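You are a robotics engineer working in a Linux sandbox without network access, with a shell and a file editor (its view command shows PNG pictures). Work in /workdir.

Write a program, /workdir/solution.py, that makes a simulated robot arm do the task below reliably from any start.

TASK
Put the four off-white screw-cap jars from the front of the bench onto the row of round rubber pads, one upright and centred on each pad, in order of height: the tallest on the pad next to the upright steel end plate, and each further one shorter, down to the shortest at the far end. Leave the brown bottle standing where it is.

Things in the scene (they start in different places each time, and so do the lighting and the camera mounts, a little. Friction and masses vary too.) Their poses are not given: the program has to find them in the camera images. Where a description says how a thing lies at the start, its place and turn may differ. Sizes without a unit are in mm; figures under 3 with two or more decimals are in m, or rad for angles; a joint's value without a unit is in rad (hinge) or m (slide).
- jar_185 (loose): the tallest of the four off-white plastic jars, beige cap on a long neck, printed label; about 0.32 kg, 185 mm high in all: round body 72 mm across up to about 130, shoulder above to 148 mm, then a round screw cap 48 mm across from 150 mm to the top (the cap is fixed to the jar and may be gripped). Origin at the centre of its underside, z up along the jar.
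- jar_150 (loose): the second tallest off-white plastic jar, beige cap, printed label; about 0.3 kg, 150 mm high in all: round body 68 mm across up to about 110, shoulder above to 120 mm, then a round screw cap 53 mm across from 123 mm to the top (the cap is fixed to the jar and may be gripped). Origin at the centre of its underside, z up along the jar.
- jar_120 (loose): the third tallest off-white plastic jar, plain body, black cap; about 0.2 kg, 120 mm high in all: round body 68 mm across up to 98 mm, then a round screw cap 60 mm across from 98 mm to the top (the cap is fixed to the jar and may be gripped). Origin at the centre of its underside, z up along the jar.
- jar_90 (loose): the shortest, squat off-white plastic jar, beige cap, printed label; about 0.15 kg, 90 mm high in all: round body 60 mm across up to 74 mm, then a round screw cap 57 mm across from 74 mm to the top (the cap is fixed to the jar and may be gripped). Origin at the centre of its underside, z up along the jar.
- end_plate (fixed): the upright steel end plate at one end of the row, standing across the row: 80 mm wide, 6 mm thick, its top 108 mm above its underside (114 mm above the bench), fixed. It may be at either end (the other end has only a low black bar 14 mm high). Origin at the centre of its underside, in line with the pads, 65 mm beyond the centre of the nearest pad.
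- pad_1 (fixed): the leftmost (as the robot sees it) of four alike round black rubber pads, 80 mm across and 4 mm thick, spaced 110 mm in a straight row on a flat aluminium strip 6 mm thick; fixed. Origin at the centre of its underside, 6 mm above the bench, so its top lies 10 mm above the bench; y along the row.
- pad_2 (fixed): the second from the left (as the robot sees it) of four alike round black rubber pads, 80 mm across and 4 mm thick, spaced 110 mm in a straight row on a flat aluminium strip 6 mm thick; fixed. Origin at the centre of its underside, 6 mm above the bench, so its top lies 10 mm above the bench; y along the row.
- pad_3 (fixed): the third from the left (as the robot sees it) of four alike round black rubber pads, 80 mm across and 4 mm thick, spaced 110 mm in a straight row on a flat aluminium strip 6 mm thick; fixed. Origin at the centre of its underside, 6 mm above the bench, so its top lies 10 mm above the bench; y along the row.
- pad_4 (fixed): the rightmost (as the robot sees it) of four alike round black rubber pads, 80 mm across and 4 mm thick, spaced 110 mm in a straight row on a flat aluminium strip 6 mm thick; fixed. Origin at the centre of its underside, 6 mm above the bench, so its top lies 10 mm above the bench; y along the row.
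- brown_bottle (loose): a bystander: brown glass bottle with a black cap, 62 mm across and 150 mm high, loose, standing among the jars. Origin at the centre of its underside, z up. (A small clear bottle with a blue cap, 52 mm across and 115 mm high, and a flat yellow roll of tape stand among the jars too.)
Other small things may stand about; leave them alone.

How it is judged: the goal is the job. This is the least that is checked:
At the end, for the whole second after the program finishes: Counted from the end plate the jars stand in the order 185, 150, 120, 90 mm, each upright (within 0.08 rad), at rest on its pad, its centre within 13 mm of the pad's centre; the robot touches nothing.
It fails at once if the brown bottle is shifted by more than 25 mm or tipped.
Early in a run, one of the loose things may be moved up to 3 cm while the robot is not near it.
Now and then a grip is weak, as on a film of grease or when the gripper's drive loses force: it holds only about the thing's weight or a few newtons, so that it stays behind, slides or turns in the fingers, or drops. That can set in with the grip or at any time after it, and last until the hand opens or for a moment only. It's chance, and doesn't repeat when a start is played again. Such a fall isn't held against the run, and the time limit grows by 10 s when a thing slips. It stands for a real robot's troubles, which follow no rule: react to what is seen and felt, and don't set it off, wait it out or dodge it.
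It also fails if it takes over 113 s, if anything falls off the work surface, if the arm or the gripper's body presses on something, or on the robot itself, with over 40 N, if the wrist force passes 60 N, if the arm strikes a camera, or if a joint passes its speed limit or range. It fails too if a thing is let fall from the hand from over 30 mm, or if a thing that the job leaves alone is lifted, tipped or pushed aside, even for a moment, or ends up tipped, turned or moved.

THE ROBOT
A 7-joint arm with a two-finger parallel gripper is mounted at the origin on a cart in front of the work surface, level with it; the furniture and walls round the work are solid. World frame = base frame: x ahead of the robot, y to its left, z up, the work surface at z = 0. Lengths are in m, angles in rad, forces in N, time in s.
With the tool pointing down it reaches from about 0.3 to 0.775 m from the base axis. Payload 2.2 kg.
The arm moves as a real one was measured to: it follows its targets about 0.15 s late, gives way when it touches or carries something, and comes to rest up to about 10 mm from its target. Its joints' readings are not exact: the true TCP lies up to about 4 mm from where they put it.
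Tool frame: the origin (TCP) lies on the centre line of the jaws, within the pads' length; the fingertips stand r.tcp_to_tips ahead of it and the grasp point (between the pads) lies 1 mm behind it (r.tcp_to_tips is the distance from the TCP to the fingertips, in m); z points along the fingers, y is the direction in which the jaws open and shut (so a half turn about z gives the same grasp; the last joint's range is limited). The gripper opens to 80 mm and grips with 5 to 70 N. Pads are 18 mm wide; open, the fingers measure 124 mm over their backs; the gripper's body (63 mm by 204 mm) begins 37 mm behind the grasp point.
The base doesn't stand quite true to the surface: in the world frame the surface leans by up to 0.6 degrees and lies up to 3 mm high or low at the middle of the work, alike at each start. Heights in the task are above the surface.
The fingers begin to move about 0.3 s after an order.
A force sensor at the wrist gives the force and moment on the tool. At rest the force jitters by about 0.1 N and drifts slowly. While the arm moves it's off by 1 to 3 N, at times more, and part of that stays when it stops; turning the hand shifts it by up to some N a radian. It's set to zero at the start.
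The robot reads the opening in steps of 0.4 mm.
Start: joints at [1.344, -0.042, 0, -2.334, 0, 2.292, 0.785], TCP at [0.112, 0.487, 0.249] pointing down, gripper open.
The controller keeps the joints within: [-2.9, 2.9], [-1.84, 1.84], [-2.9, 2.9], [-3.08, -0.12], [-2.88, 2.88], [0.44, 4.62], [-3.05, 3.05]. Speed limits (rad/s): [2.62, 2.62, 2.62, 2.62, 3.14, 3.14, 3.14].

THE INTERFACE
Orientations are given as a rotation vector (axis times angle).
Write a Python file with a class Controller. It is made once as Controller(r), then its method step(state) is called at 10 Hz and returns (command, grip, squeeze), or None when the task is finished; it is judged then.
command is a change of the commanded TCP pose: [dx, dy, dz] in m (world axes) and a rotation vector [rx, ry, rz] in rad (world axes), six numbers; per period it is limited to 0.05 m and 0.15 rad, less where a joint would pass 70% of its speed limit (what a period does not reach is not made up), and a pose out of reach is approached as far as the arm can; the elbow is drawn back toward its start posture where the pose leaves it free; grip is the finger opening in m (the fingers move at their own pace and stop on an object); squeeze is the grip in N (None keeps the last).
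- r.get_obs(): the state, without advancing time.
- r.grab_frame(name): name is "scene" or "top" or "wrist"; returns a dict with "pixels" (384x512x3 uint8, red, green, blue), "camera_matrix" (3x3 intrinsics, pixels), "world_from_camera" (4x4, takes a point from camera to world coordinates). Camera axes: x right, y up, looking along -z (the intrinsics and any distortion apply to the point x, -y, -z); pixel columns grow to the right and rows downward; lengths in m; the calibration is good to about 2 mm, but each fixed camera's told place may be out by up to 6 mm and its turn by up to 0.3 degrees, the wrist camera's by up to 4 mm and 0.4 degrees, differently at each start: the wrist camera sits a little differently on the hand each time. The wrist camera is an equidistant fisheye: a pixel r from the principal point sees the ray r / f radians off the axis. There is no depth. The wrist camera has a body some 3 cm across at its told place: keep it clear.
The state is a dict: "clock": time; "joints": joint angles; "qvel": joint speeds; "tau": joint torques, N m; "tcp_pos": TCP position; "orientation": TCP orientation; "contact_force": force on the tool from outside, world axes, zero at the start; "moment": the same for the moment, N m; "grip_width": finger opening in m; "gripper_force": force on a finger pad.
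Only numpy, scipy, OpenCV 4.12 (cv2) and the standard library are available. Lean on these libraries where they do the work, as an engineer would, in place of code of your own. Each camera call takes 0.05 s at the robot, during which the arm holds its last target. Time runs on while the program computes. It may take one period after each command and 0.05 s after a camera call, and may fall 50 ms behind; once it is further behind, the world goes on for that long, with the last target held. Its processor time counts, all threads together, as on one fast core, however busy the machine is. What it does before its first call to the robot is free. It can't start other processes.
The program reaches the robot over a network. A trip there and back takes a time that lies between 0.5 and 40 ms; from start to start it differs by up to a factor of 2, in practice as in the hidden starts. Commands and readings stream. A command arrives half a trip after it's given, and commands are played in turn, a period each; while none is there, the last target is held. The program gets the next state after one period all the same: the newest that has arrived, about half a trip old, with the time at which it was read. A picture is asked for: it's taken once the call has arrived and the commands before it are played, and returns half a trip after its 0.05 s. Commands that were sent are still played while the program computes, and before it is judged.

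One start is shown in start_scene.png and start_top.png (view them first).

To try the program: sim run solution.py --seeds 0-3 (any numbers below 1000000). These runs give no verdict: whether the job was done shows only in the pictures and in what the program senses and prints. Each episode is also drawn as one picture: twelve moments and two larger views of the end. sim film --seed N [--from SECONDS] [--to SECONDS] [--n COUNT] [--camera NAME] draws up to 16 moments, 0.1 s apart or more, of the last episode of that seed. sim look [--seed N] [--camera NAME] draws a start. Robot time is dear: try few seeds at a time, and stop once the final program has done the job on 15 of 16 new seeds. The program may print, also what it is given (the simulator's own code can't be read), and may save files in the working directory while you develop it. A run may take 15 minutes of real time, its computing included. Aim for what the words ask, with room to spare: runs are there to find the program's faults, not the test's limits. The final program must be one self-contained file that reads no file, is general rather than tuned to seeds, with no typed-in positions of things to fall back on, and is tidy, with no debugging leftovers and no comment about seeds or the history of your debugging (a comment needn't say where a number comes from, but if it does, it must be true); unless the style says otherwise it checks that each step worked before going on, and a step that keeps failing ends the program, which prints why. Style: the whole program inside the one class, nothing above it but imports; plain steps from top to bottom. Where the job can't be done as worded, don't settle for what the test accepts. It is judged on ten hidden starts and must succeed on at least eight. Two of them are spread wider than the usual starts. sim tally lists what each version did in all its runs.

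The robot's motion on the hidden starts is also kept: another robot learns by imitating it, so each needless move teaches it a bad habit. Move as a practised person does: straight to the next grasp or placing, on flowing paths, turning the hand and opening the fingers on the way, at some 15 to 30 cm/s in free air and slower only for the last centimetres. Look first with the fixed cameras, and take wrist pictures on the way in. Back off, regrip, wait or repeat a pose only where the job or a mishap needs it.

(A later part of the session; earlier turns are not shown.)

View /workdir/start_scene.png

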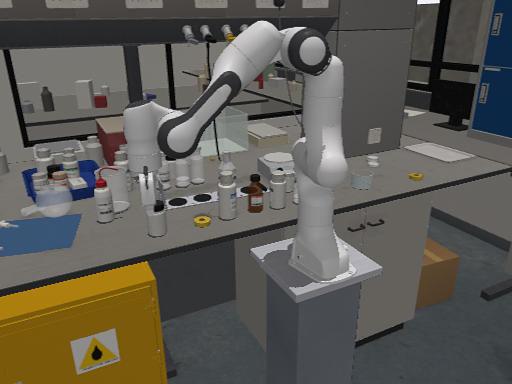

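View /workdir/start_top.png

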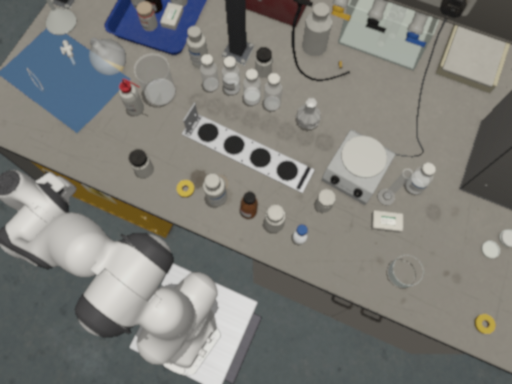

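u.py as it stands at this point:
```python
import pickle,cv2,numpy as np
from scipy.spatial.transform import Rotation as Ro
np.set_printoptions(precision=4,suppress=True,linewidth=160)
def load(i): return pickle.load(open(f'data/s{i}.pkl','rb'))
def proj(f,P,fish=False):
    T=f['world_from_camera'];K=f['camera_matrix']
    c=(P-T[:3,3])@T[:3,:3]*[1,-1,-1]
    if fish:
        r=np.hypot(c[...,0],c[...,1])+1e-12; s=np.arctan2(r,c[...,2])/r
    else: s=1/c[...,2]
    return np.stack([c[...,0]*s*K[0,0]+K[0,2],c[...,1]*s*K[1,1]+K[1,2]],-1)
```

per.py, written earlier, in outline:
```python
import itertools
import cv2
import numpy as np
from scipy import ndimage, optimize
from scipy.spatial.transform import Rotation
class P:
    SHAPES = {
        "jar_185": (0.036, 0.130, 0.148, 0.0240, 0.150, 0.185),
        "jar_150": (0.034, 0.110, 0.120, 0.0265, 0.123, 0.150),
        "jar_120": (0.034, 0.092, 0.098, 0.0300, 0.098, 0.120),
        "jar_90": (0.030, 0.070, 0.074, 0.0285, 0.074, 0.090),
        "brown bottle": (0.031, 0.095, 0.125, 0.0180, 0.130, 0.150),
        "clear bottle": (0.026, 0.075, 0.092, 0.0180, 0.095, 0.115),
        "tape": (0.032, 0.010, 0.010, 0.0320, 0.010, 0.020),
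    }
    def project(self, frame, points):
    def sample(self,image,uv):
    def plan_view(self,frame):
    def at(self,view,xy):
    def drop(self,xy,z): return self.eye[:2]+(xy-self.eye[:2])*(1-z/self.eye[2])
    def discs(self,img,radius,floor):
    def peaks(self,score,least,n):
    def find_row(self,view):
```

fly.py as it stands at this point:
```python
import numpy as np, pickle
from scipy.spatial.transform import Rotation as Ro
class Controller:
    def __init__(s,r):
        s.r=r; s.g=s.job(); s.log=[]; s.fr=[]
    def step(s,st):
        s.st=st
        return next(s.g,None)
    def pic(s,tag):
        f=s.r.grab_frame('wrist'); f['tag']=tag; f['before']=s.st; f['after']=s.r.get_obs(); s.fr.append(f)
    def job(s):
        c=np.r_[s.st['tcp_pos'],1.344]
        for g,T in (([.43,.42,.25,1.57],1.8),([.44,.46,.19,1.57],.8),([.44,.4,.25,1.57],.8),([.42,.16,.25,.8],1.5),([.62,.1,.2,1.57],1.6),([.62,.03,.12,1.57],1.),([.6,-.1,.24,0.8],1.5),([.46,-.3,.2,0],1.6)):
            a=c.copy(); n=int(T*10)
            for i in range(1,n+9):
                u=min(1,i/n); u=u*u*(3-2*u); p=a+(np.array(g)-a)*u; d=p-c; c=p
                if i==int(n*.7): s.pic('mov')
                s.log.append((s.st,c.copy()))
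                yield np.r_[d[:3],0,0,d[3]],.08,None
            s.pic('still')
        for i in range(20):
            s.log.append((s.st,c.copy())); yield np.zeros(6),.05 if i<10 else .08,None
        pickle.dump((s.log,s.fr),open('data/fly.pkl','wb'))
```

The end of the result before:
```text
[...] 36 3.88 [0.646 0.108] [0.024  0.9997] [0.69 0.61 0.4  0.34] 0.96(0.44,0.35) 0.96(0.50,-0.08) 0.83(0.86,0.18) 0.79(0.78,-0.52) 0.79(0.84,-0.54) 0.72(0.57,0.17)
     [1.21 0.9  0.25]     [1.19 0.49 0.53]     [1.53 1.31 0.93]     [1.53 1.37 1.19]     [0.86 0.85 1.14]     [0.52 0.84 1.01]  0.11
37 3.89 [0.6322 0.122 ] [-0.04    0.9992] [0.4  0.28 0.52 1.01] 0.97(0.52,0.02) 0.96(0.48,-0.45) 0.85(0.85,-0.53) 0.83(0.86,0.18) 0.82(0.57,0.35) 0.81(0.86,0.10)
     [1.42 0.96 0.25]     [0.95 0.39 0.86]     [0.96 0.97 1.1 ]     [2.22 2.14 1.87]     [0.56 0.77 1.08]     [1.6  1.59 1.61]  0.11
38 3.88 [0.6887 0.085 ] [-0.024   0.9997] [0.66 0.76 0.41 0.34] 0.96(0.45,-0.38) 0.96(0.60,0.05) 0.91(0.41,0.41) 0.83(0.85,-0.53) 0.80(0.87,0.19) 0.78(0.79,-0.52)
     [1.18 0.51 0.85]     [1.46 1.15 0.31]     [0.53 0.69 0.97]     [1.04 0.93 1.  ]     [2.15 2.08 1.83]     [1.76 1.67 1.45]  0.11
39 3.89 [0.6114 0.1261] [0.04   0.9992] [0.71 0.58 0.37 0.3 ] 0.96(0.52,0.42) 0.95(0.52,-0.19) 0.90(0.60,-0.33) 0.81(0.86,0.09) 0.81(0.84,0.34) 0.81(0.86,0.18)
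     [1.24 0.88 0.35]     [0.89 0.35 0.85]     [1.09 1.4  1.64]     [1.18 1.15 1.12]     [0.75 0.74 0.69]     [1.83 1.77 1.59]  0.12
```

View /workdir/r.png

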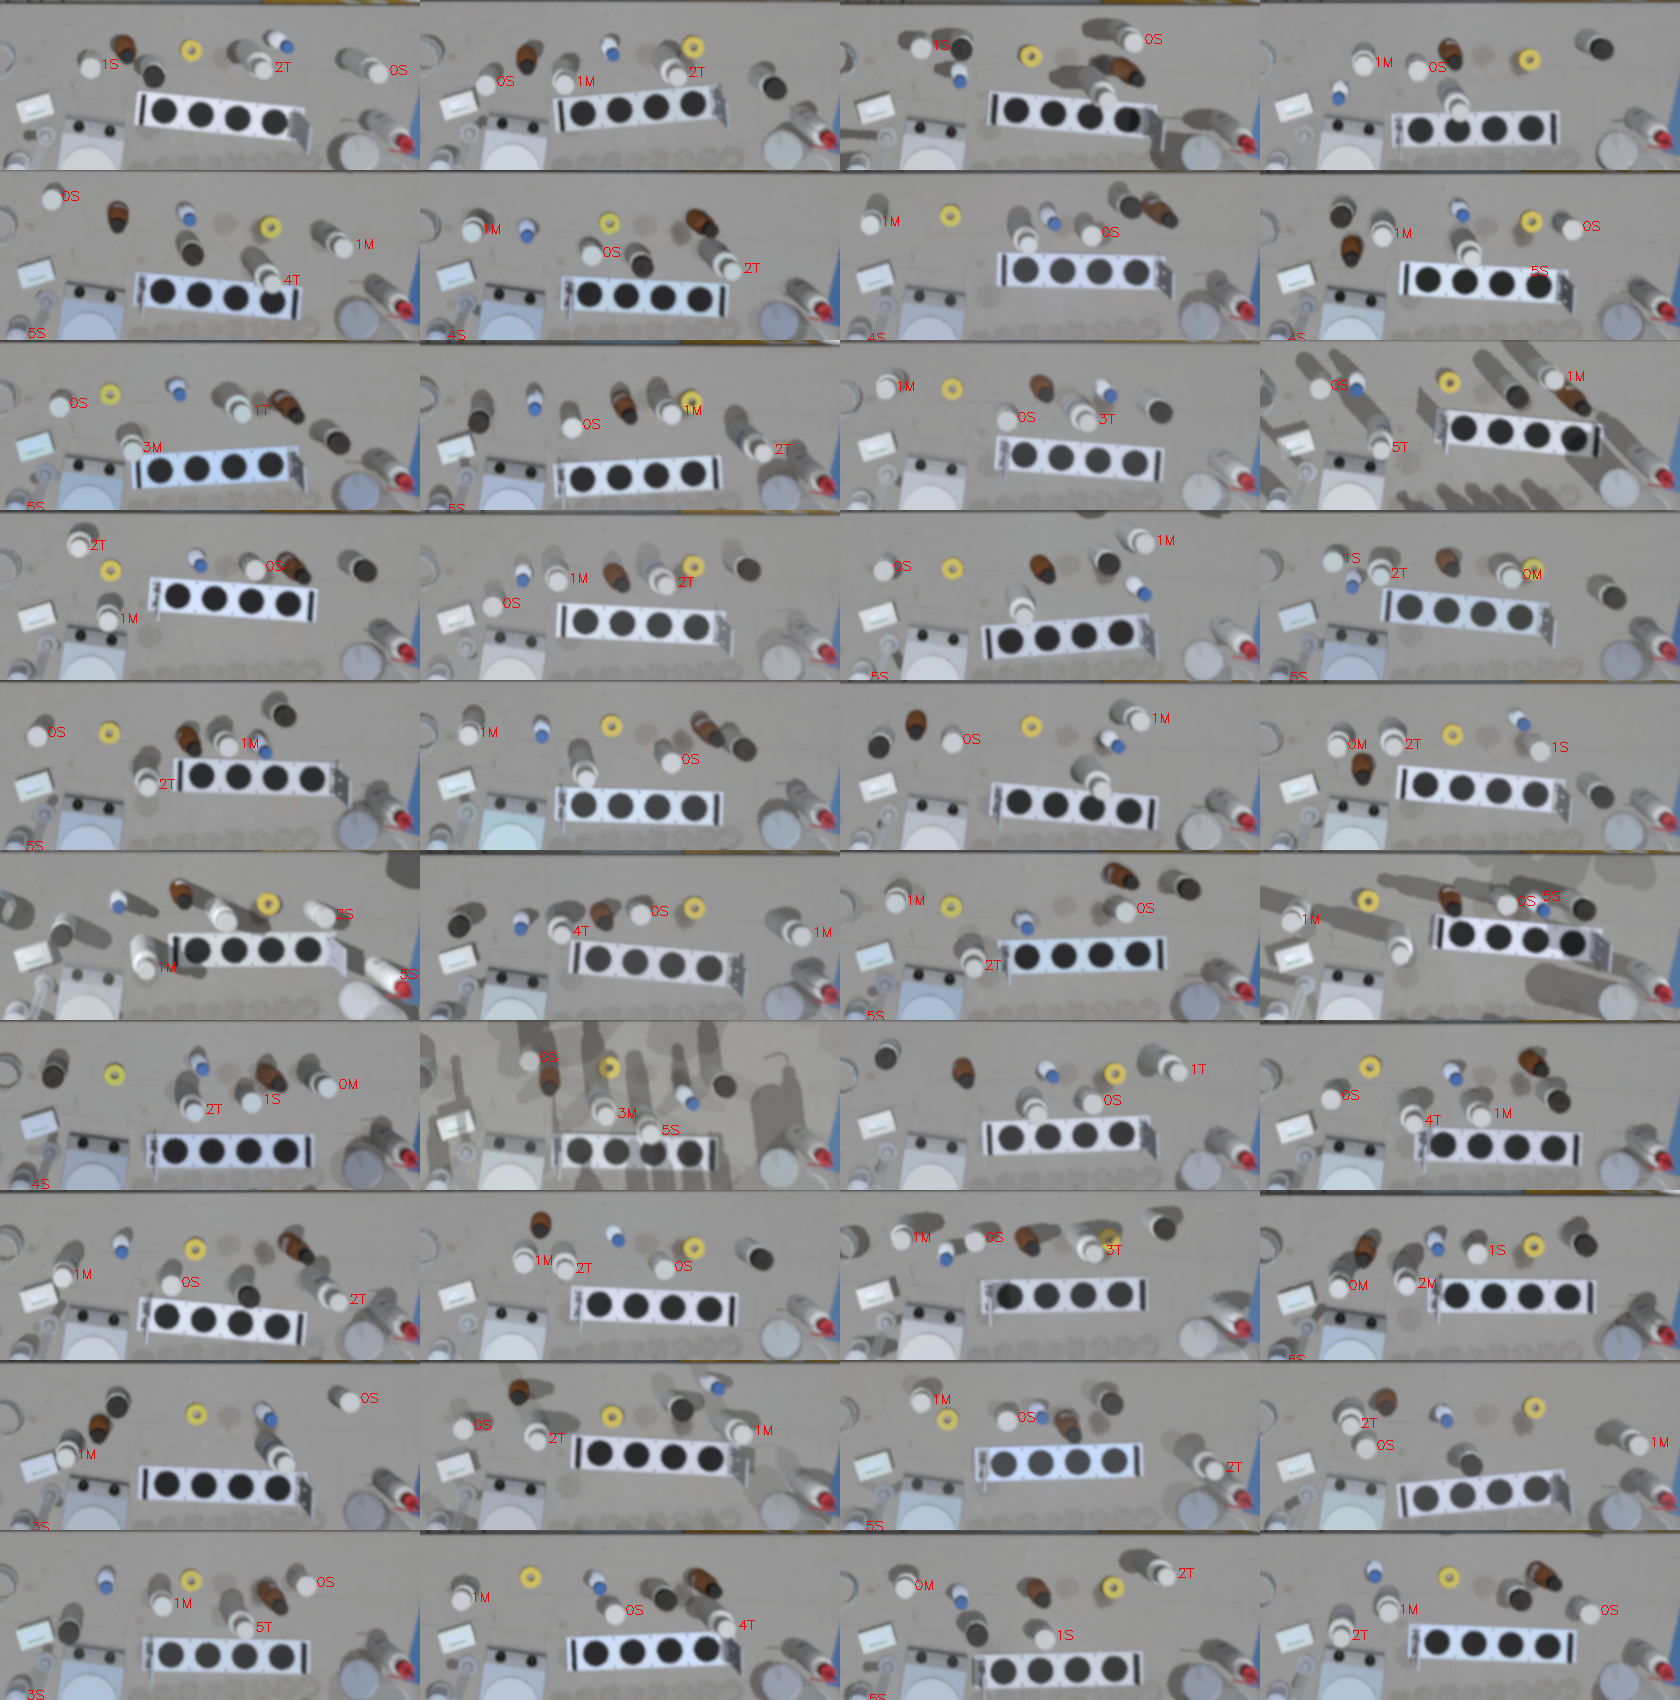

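```bash
cd /workdir; python3 - <<'E'
from u import *
r=[]
for i in (20,25,30,23):
    d=load(i)
    r.append(np.hstack([cv2.resize(d['top']['pixels'][100:280,90:400,::-1],None,fx=2.5,fy=2.5,interpolation=cv2.INTER_CUBIC),cv2.resize(d['scene']['pixels'][120:270,90:390,::-1],None,fx=3,fy=3,interpolation=cv2.INTER_CUBIC)]))
cv2.imwrite('r.png',np.vstack(r))
E
```

View /workdir/r.png

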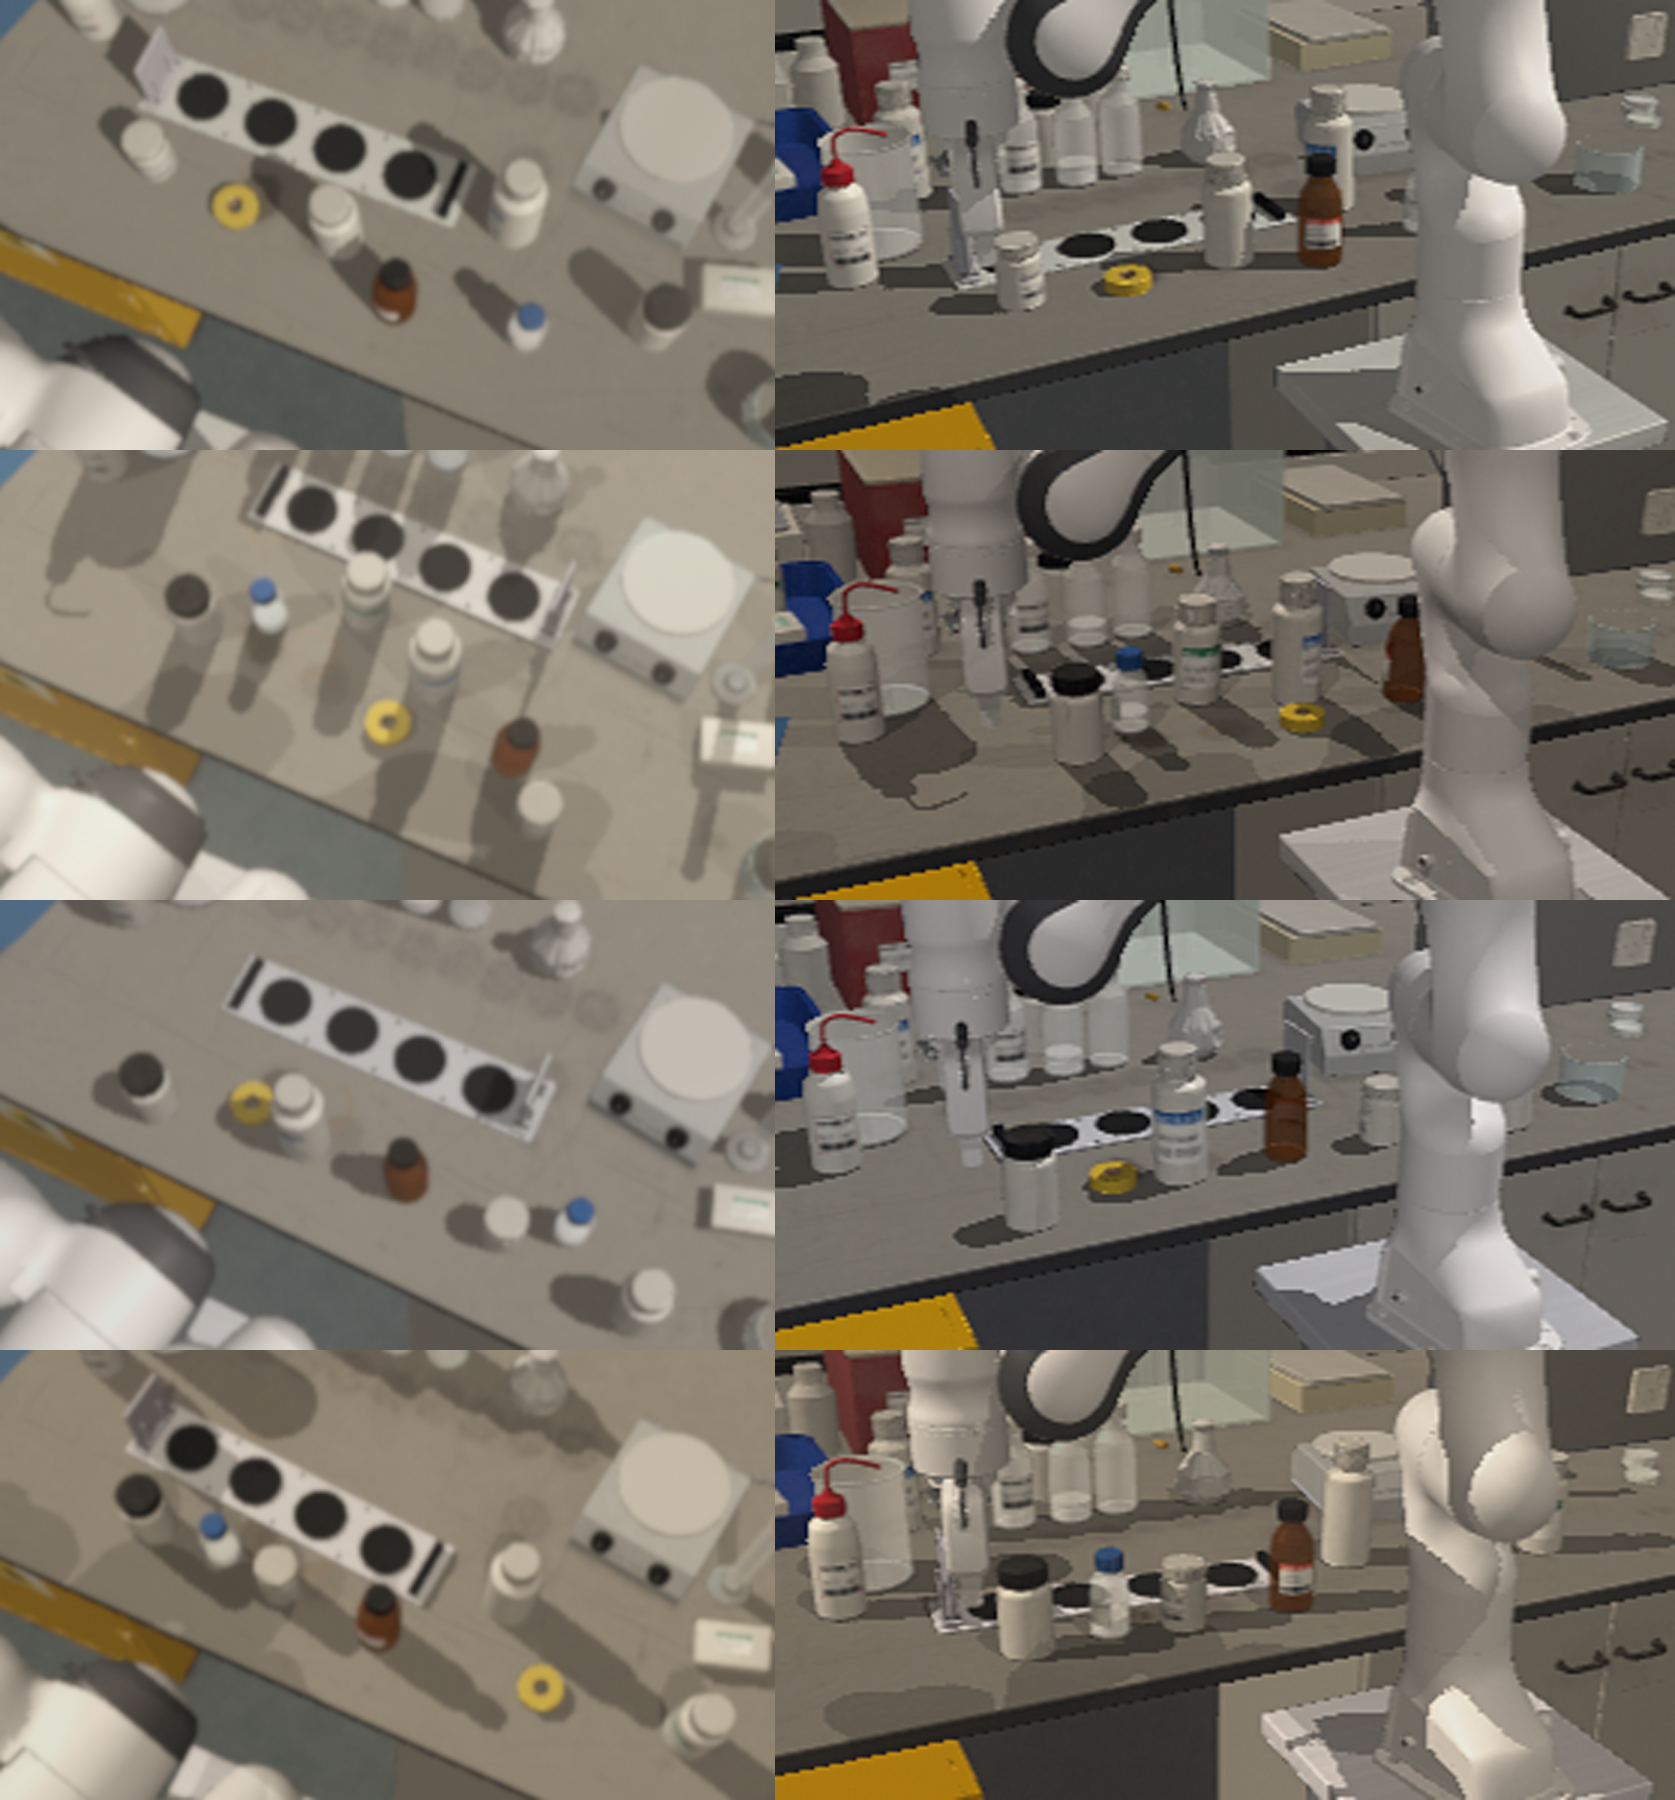

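```bash
cd /workdir; cat >> per.py <<'E'
    def edges(self,frame):
        img=np.log(frame['pixels'].astype('f4')+20)
        img=cv2.GaussianBlur(img,(0,0),1.0 if frame.get('fisheye') else .6)
        gx,gy=cv2.Sobel(img,-1,1,0,scale=1/8),cv2.Sobel(img,-1,0,1,scale=1/8)
        mean=np.full((1,3),1/3)
        xx,yy,xy=(cv2.transform(a,mean) for a in(gx*gx,gy*gy,gx*gy))
        n=np.sqrt(xx+yy)
        w=.5/(n*n+.004**2)+.5/(n*np.maximum(cv2.dilate(n,np.ones((5,5))),.008)+1e-6)
        frame['edges']=cv2.merge([(xx-yy)*w,2*xy*w])
    def outline(self,name,foot,eye):
        body,body_top,sh,cap,cap_b,h=self.SHAPES[name]
        eye=eye-foot
        turn=np.arctan2(eye[1],eye[0]); far=np.hypot(*eye[:2])
        pts=[];tan=[]
        for z,r,n in((h-.001,cap,48),(cap_b,cap,24),(body_top,body,24),(.002,body,24)):
            a=np.arange(n)*2*np.pi/n
            pts.append(np.c_[r*np.cos(a),r*np.sin(a),z+0*a]); tan.append(np.c_[-np.sin(a),np.cos(a),0*a])
        for lo,hi,r,n in((.004,body_top,body,12),(cap_b,h,cap,4)):
            if far>1.2*r:
                for a in turn+np.arccos(r/far)*np.array([-1,1]):
                    pts.append(np.linspace([r*np.cos(a),r*np.sin(a),lo],[r*np.cos(a),r*np.sin(a),hi],n)); tan.append(np.tile([0,0,1],(n,1)))
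        pts,tan=np.vstack(pts),np.vstack(tan)
        seen=~self.hides(name,pts,eye)
        return pts[seen]+foot,tan[seen]
    def hides(self,name,pts,eye,grow=-.0005):
        body,body_top,sh,cap,cap_b,h=self.SHAPES[name]
        z=np.r_[np.linspace(0,body_top,16),np.linspace(cap_b,h-.001,4)]; r=np.where(z<=body_top,body,cap)
        t=(z-pts[:,2:])/(eye[2]-pts[:,2:])
        d=np.linalg.norm(pts[:,None,:2]+t[...,None]*(eye-pts)[:,None,:2],axis=-1)
        return ((t>0)&(d<r+grow)).any(1)
    def match(self,frame,pts,tan,reach,step):
        uv=self.project(frame,pts); d=self.project(frame,pts+1e-4*tan)-uv
        a=2*np.arctan2(d[:,1],d[:,0]); want=-np.c_[np.cos(a),np.sin(a)]
        best=np.zeros(3)
        for re,st in((reach,step),(step,step/4)):
            g=np.arange(-re,re+st/2,st); sh=best+np.stack(np.meshgrid(g,g,0),-1).reshape(-1,3)
            sc=(self.sample(frame['edges'],self.project(frame,pts+sh[:,None]))*want).sum(-1).mean(1)
            best=sh[sc.argmax()]
        return sc.max(),best[:2]
E
cat > t2.py <<'E'
from u import *; from per import P
import time,sys,itertools
p=P(); rows=[]
N=('jar_185','jar_150','jar_90')
res={}
for i in range(40):
    d=load(i);f=d['top']; t=time.time(); v=p.plan_view(f); sc,c,a,dk=p.find_row(v); s=d['scene']; p.edges(s)
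    g=v.mean(2)
    ft=p.drop(p.grid,.14); b=np.array([a[1],-a[0]]); rr=np.linalg.norm(ft,axis=-1)
    zone=(ft[...,0]>.28)&(rr<.78)&((ft-c)@b<np.where(abs((ft-c)@a)<.25,-.05,.08))
    core=cv2.blur(v.min(2),(9,9))
    pk=p.peaks(np.maximum(p.discs(g,.026,.02),p.discs(g,.03,.02))*(core>1.02)*zone,.3,6)
    im=np.clip(v[...,::-1]*150,0,255).astype('u1').copy()
    M=np.zeros((len(pk),3));S=M.copy();O=M.copy();F={}
    for k,(q,_) in enumerate(pk):
        for j,n in enumerate(N):
            M[k,j],foot,_=p.misfit(g,n,q); F[k,j]=foot
            S[k,j]=p.match(s,*p.outline(n,np.r_[foot,0],s['world_from_camera'][:3,3]),.024,.004)[0]
            
    D=np.array([x for _,x in pk])
    def asg(C):
        o=sorted((C[list(pp),[0,1,2]].sum(),pp) for pp in itertools.permutations(range(len(pk)),3)); return o[0][1],round(o[1][0]-o[0][0],2)
    A=asg(M-.7*M.mean(1,keepdims=True)-3*np.maximum(S,.25)-2*D[:,None])
    print(i,D.round(2),asg(M-.7*M.mean(1,keepdims=True)-2*D[:,None]),asg(-S),A,S[list(A[0]),[0,1,2]].round(2),'%.2f'%(time.time()-t))
    res[i]={n:F[k,j] for j,(n,k) in enumerate(zip(N,A[0]))}
    def put(q,s): cv2.putText(im,s,tuple((((q-p.grid[0,0])/.003)[::-1]+[-4,4]).astype(int)),0,.4,(0,0,255),1)
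    for j,k in enumerate(A[0]): put(pk[k][0],'TMS'[j])
    rows.append(im[10:180,50:470])
cv2.imwrite('r.png',np.vstack([np.hstack(rows[i:i+4]) for i in range(0,40,4)]))
log,fr=pickle.load(open('data/fly.pkl','rb')); ims=[]
p.plan_view(load(0)['top'])
T=res[0]; T['jar_120']=p.drop(np.array([.497,-.11]),.12);T['brown bottle']=p.drop(np.array([.437,-.19]),.15);T['clear bottle']=p.drop(np.array([.41,.29]),.115);T['tape']=np.array([.415,0.])
for k,f in enumerate(fr):
    f['fisheye']=1; t=time.time();p.edges(f); im=cv2.resize(f['pixels'][...,::-1],None,fx=1.5,fy=1.5)
    for n,xy in T.items():
        pts,tan=p.outline(n,np.r_[xy,0],f['world_from_camera'][:3,3]); uv=p.project(f,pts)
        if ((uv>0)&(uv<[512,350])).all(1).mean()<.8: continue
        sc,sh=p.match(f,pts,tan,.04,.002)
        pts,tan=p.outline(n,np.r_[xy+sh,0],f['world_from_camera'][:3,3]);sc,s2=p.match(f,pts,tan,.003,.001)
        print(k,n,round(sc,2),((sh+s2)*1e3).round(1),'%.3f'%(time.time()-t))
        for q in p.project(f,pts+np.r_[s2,0]): cv2.circle(im,tuple((q*1.5+.75).astype(int)),1,(0,0,255),-1)
    ims.append(im)
cv2.imwrite('w.png',np.vstack([np.hstack([ims[a],ims[b]]) for a,b in((0,6),(7,8),(14,15))]))
E
python3 t2.py | sed 's/np.float64//g'
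```

View /workdir/r.png

View /workdir/w.png

```text
0 [0.96 0.95 0.94 0.77 0.76 0.69] ((2, 1, 0), (0.24)) ((2, 1, 4), (0.18)) ((2, 1, 0), (0.77)) [0.51 0.58 0.09] 0.18
1 [0.97 0.94 0.93 0.68 0.68 0.65] ((2, 1, 0), (0.41)) ((2, 1, 4), (0.05)) ((2, 1, 0), (0.26)) [0.45 0.38 0.06] 0.17
2 [0.97 0.95 0.73 0.69 0.67 0.67] ((0, 1, 5), (0.04)) ((2, 1, 3), (0.05)) ((2, 1, 0), (0.17)) [0.38 0.53 0.22] 0.16
3 [0.97 0.95 0.74 0.7  0.66 0.66] ((2, 1, 0), (0.73)) ((2, 5, 0), (0.02)) ((2, 1, 0), (1.07)) [0.48 0.04 0.6 ] 0.16
4 [0.97 0.95 0.82 0.68 0.67 0.66] ((2, 1, 0), (0.76)) ((2, 1, 5), (0.07)) ((2, 1, 0), (0.18)) [0.48 0.24 0.26] 0.15
5 [0.96 0.96 0.95 0.69 0.67 0.66] ((2, 0, 1), (0.67)) ((2, 0, 1), (0.05)) ((2, 0, 1), (0.97)) [0.5  0.25 0.55] 0.16
6 [0.97 0.97 0.76 0.67 0.67 0.65] ((2, 1, 0), (0.54)) ((2, 1, 0), (0.03)) ((2, 1, 0), (1.15)) [0.48 0.29 0.52] 0.15
7 [0.97 0.97 0.71 0.69 0.68 0.67] ((2, 1, 0), (0.78)) ((2, 5, 0), (0.04)) ((2, 1, 0), (1.06)) [0.41 0.15 0.58] 0.16
8 [0.97 0.95 0.86 0.67 0.67 0.67] ((1, 2, 0), (0.68)) ((1, 2, 4), (0.04)) ((1, 2, 0), (0.49)) [0.43 0.31 0.22] 0.15
9 [0.98 0.97 0.96 0.75 0.69 0.68] ((2, 1, 0), (0.6)) ((4, 1, 0), (0.04)) ((2, 1, 0), (0.6)) [0.15 0.56 0.57] 0.16
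10 [0.96 0.94 0.93 0.82 0.72 0.72] ((2, 1, 0), (0.5)) ((2, 5, 0), (0.01)) ((2, 1, 0), (0.5)) [0.45 0.23 0.5 ] 0.17
11 [0.97 0.96 0.93 0.72 0.69 0.66] ((2, 1, 0), (0.44)) ((2, 1, 4), (0.2)) ((2, 1, 0), (0.07)) [0.4  0.51 0.21] 0.16
12 [0.97 0.97 0.94 0.68 0.68 0.67] ((2, 1, 0), (0.53)) ((2, 1, 0), (0.05)) ((2, 1, 0), (0.71)) [0.25 0.33 0.52] 0.16
13 [0.97 0.95 0.94 0.75 0.71 0.68] ((2, 1, 0), (0.56)) ((2, 1, 5), (0.09)) ((2, 1, 0), (0.57)) [0.44 0.49 0.09] 0.16
14 [0.97 0.95 0.89 0.75 0.68 0.67] ((2, 1, 0), (0.07)) ((2, 1, 0), (0.07)) ((2, 1, 0), (0.07)) [0.19 0.5  0.24] 0.17
15 [0.96 0.96 0.93 0.66 0.65 0.65] ((2, 1, 0), (0.69)) ((0, 1, 3), (0.01)) ((2, 1, 0), (0.69)) [0.1  0.52 0.22] 0.16
16 [0.97 0.96 0.95 0.68 0.68 0.66] ((2, 1, 0), (0.78)) ((2, 1, 5), (0.08)) ((2, 1, 0), (0.84)) [0.39 0.47 0.23] 0.16
17 [0.97 0.97 0.74 0.7  0.68 0.68] ((2, 1, 0), (0.27)) ((2, 5, 0), (0.05)) ((2, 1, 0), (0.6)) [0.36 0.09 0.47] 0.16
18 [0.97 0.95 0.82 0.79 0.71 0.69] ((2, 1, 0), (0.58)) ((2, 1, 3), (0.02)) ((2, 1, 0), (0.95)) [0.41 0.5  0.13] 0.17
19 [0.96 0.96 0.93 0.68 0.67 0.67] ((2, 1, 0), (0.58)) ((2, 1, 0), (0.02)) ((2, 1, 0), (0.93)) [0.17 0.18 0.43] 0.16
20 [0.84 0.8  0.76 0.74 0.72 0.72] ((0, 1, 5), (0.03)) ((0, 5, 1), (0.05)) ((0, 3, 1), (0.08)) [0.41 0.04 0.45] 0.17
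21 [0.97 0.95 0.9  0.7  0.67 0.65] ((2, 1, 0), (0.5)) ((2, 1, 0), (0.17)) ((2, 1, 0), (1.02)) [0.38 0.62 0.46] 0.16
22 [0.96 0.96 0.96 0.68 0.67 0.67] ((1, 2, 0), (0.57)) ((1, 2, 0), (0.03)) ((1, 2, 0), (0.57)) [0.42 0.19 0.23] 0.17
23 [0.98 0.9  0.9  0.86 0.7  0.69] ((3, 1, 0), (0.28)) ((3, 2, 0), (0.02)) ((3, 1, 0), (0.43)) [0.35 0.12 0.46] 0.18
24 [0.96 0.96 0.93 0.67 0.65 0.65] ((2, 0, 1), (0.32)) ((2, 0, 1), (0.04)) ((2, 0, 1), (0.88)) [0.4  0.55 0.3 ] 0.16
25 [0.96 0.93 0.91 0.88 0.84 0.68] ((1, 2, 0), (0.27)) ((1, 2, 4), (0.06)) ((1, 2, 0), (0.32)) [0.39 0.42 0.12] 0.17
26 [0.96 0.96 0.72 0.68 0.66 0.66] ((0, 2, 1), (0.5)) ((0, 2, 1), (0.25)) ((0, 2, 1), (1.14)) [0.49 0.46 0.48] 0.17
27 [0.97 0.94 0.92 0.72 0.67 0.66] ((2, 1, 0), (0.59)) ((2, 1, 5), (0.03)) ((2, 1, 0), (0.79)) [0.37 0.51 0.06] 0.17
28 [0.97 0.97 0.96 0.7  0.69 0.68] ((2, 0, 1), (0.56)) ((3, 4, 1), (0.0)) ((2, 0, 1), (0.68)) [0.18 0.08 0.49] 0.17
29 [0.96 0.95 0.92 0.77 0.72 0.66] ((2, 1, 0), (0.68)) ((2, 5, 0), (0.05)) ((2, 1, 0), (0.71)) [0.36 0.07 0.47] 0.17
30 [0.96 0.92 0.9  0.7  0.67 0.66] ((1, 2, 0), (0.22)) ((1, 4, 0), (0.1)) ((1, 2, 0), (0.69)) [0.48 0.2  0.52] 0.17
31 [0.97 0.97 0.96 0.68 0.68 0.67] ((2, 1, 0), (0.55)) ((2, 5, 0), (0.02)) ((2, 1, 0), (0.66)) [0.29 0.03 0.5 ] 0.16
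32 [0.97 0.96 0.77 0.67 0.67 0.67] ((2, 1, 0), (0.79)) ((2, 5, 0), (0.16)) ((2, 1, 0), (0.87)) [ 0.47 -0.09  0.59] 0.17
33 [0.97 0.95 0.92 0.69 0.66 0.66] ((2, 1, 0), (0.59)) ((5, 1, 4), (0.03)) ((2, 1, 0), (0.63)) [0.1  0.42 0.15] 0.18
34 [0.98 0.97 0.96 0.69 0.68 0.68] ((0, 2, 1), (0.69)) ((0, 4, 1), (0.02)) ((0, 2, 1), (0.92)) [0.54 0.18 0.58] 0.17
35 [0.96 0.95 0.94 0.7  0.67 0.66] ((2, 1, 0), (0.33)) ((4, 1, 5), (0.02)) ((2, 1, 5), (0.13)) [0.03 0.5  0.46] 0.18
36 [0.97 0.95 0.8  0.68 0.67 0.66] ((2, 1, 0), (0.55)) ((2, 1, 0), (0.2)) ((2, 1, 0), (1.33)) [0.51 0.51 0.51] 0.17
37 [0.97 0.96 0.9  0.68 0.68 0.67] ((2, 1, 0), (0.68)) ((2, 4, 0), (0.08)) ((2, 1, 0), (1.16)) [0.44 0.08 0.5 ] 0.17
38 [0.96 0.96 0.96 0.67 0.67 0.65] ((2, 1, 0), (0.71)) ((2, 1, 0), (0.18)) ((2, 1, 0), (1.1)) [0.53 0.27 0.49] 0.17
39 [0.97 0.95 0.94 0.67 0.66 0.66] ((2, 1, 0), (0.6)) ((0, 1, 5), (0.05)) ((2, 1, 0), (0.23)) [0.04 0.38 0.22] 0.17
0 jar_150 0.7 [-1.5 -3. ] 0.023
0 clear bottle 0.63 [-0.5 -3.2] 0.041
1 jar_150 0.82 [-2.2 -3.5] 0.016
1 clear bottle 0.63 [-2.  -6.5] 0.036
2 jar_150 0.78 [-2.5 -3.2] 0.016
2 clear bottle 0.69 [-2.  -6.5] 0.035
3 jar_150 0.68 [7.8 7.8] 0.020
4 jar_150 0.78 [7.5 7.8] 0.021
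5 jar_150 0.83 [ 6.5 11. ] 0.014
5 clear bottle 0.48 [-1.5 -6. ] 0.034
6 jar_185 0.62 [-3.5 -5.7] 0.022
6 clear bottle 0.71 [-4.7 -3.5] 0.042
6 tape 0.39 [-2.5 -0.2] 0.059
7 jar_185 0.65 [-4.5 -3.5] 0.021
7 jar_120 0.24 [1.5 0.8] 0.040
7 clear bottle 0.72 [-7.5 -0.2] 0.058
7 tape 0.78 [-3.7 -2. ] 0.075
8 jar_185 0.62 [-6.7 -3. ] 0.022
8 clear bottle 0.68 [-8.5 -0.5] 0.041
8 tape 0.75 [-4.2 -5. ] 0.058
9 tape 0.72 [-3.  -6.2] 0.022
10 tape 0.77 [-5. -7.] 0.021
11 tape 0.77 [-5.7 -7. ] 0.022
12 tape 0.79 [-7.5 -5. ] 0.022
13 jar_120 0.57 [-2.2 -3.2] 0.023
13 tape 0.75 [-7.7 -2.2] 0.040
14 jar_90 0.74 [-7.5 -2.2] 0.021
14 jar_120 0.73 [-4.  -0.2] 0.037
14 brown bottle 0.39 [-7.5 -5.2] 0.055
14 tape 0.72 [-8.2 -1. ] 0.072
15 jar_90 0.79 [-7.2  0.5] 0.021
15 jar_120 0.73 [-4.2  3.5] 0.038
15 brown bottle 0.39 [-4.7 -3.2] 0.056
15 tape 0.39 [ 2.3 -4.7] 0.072
```

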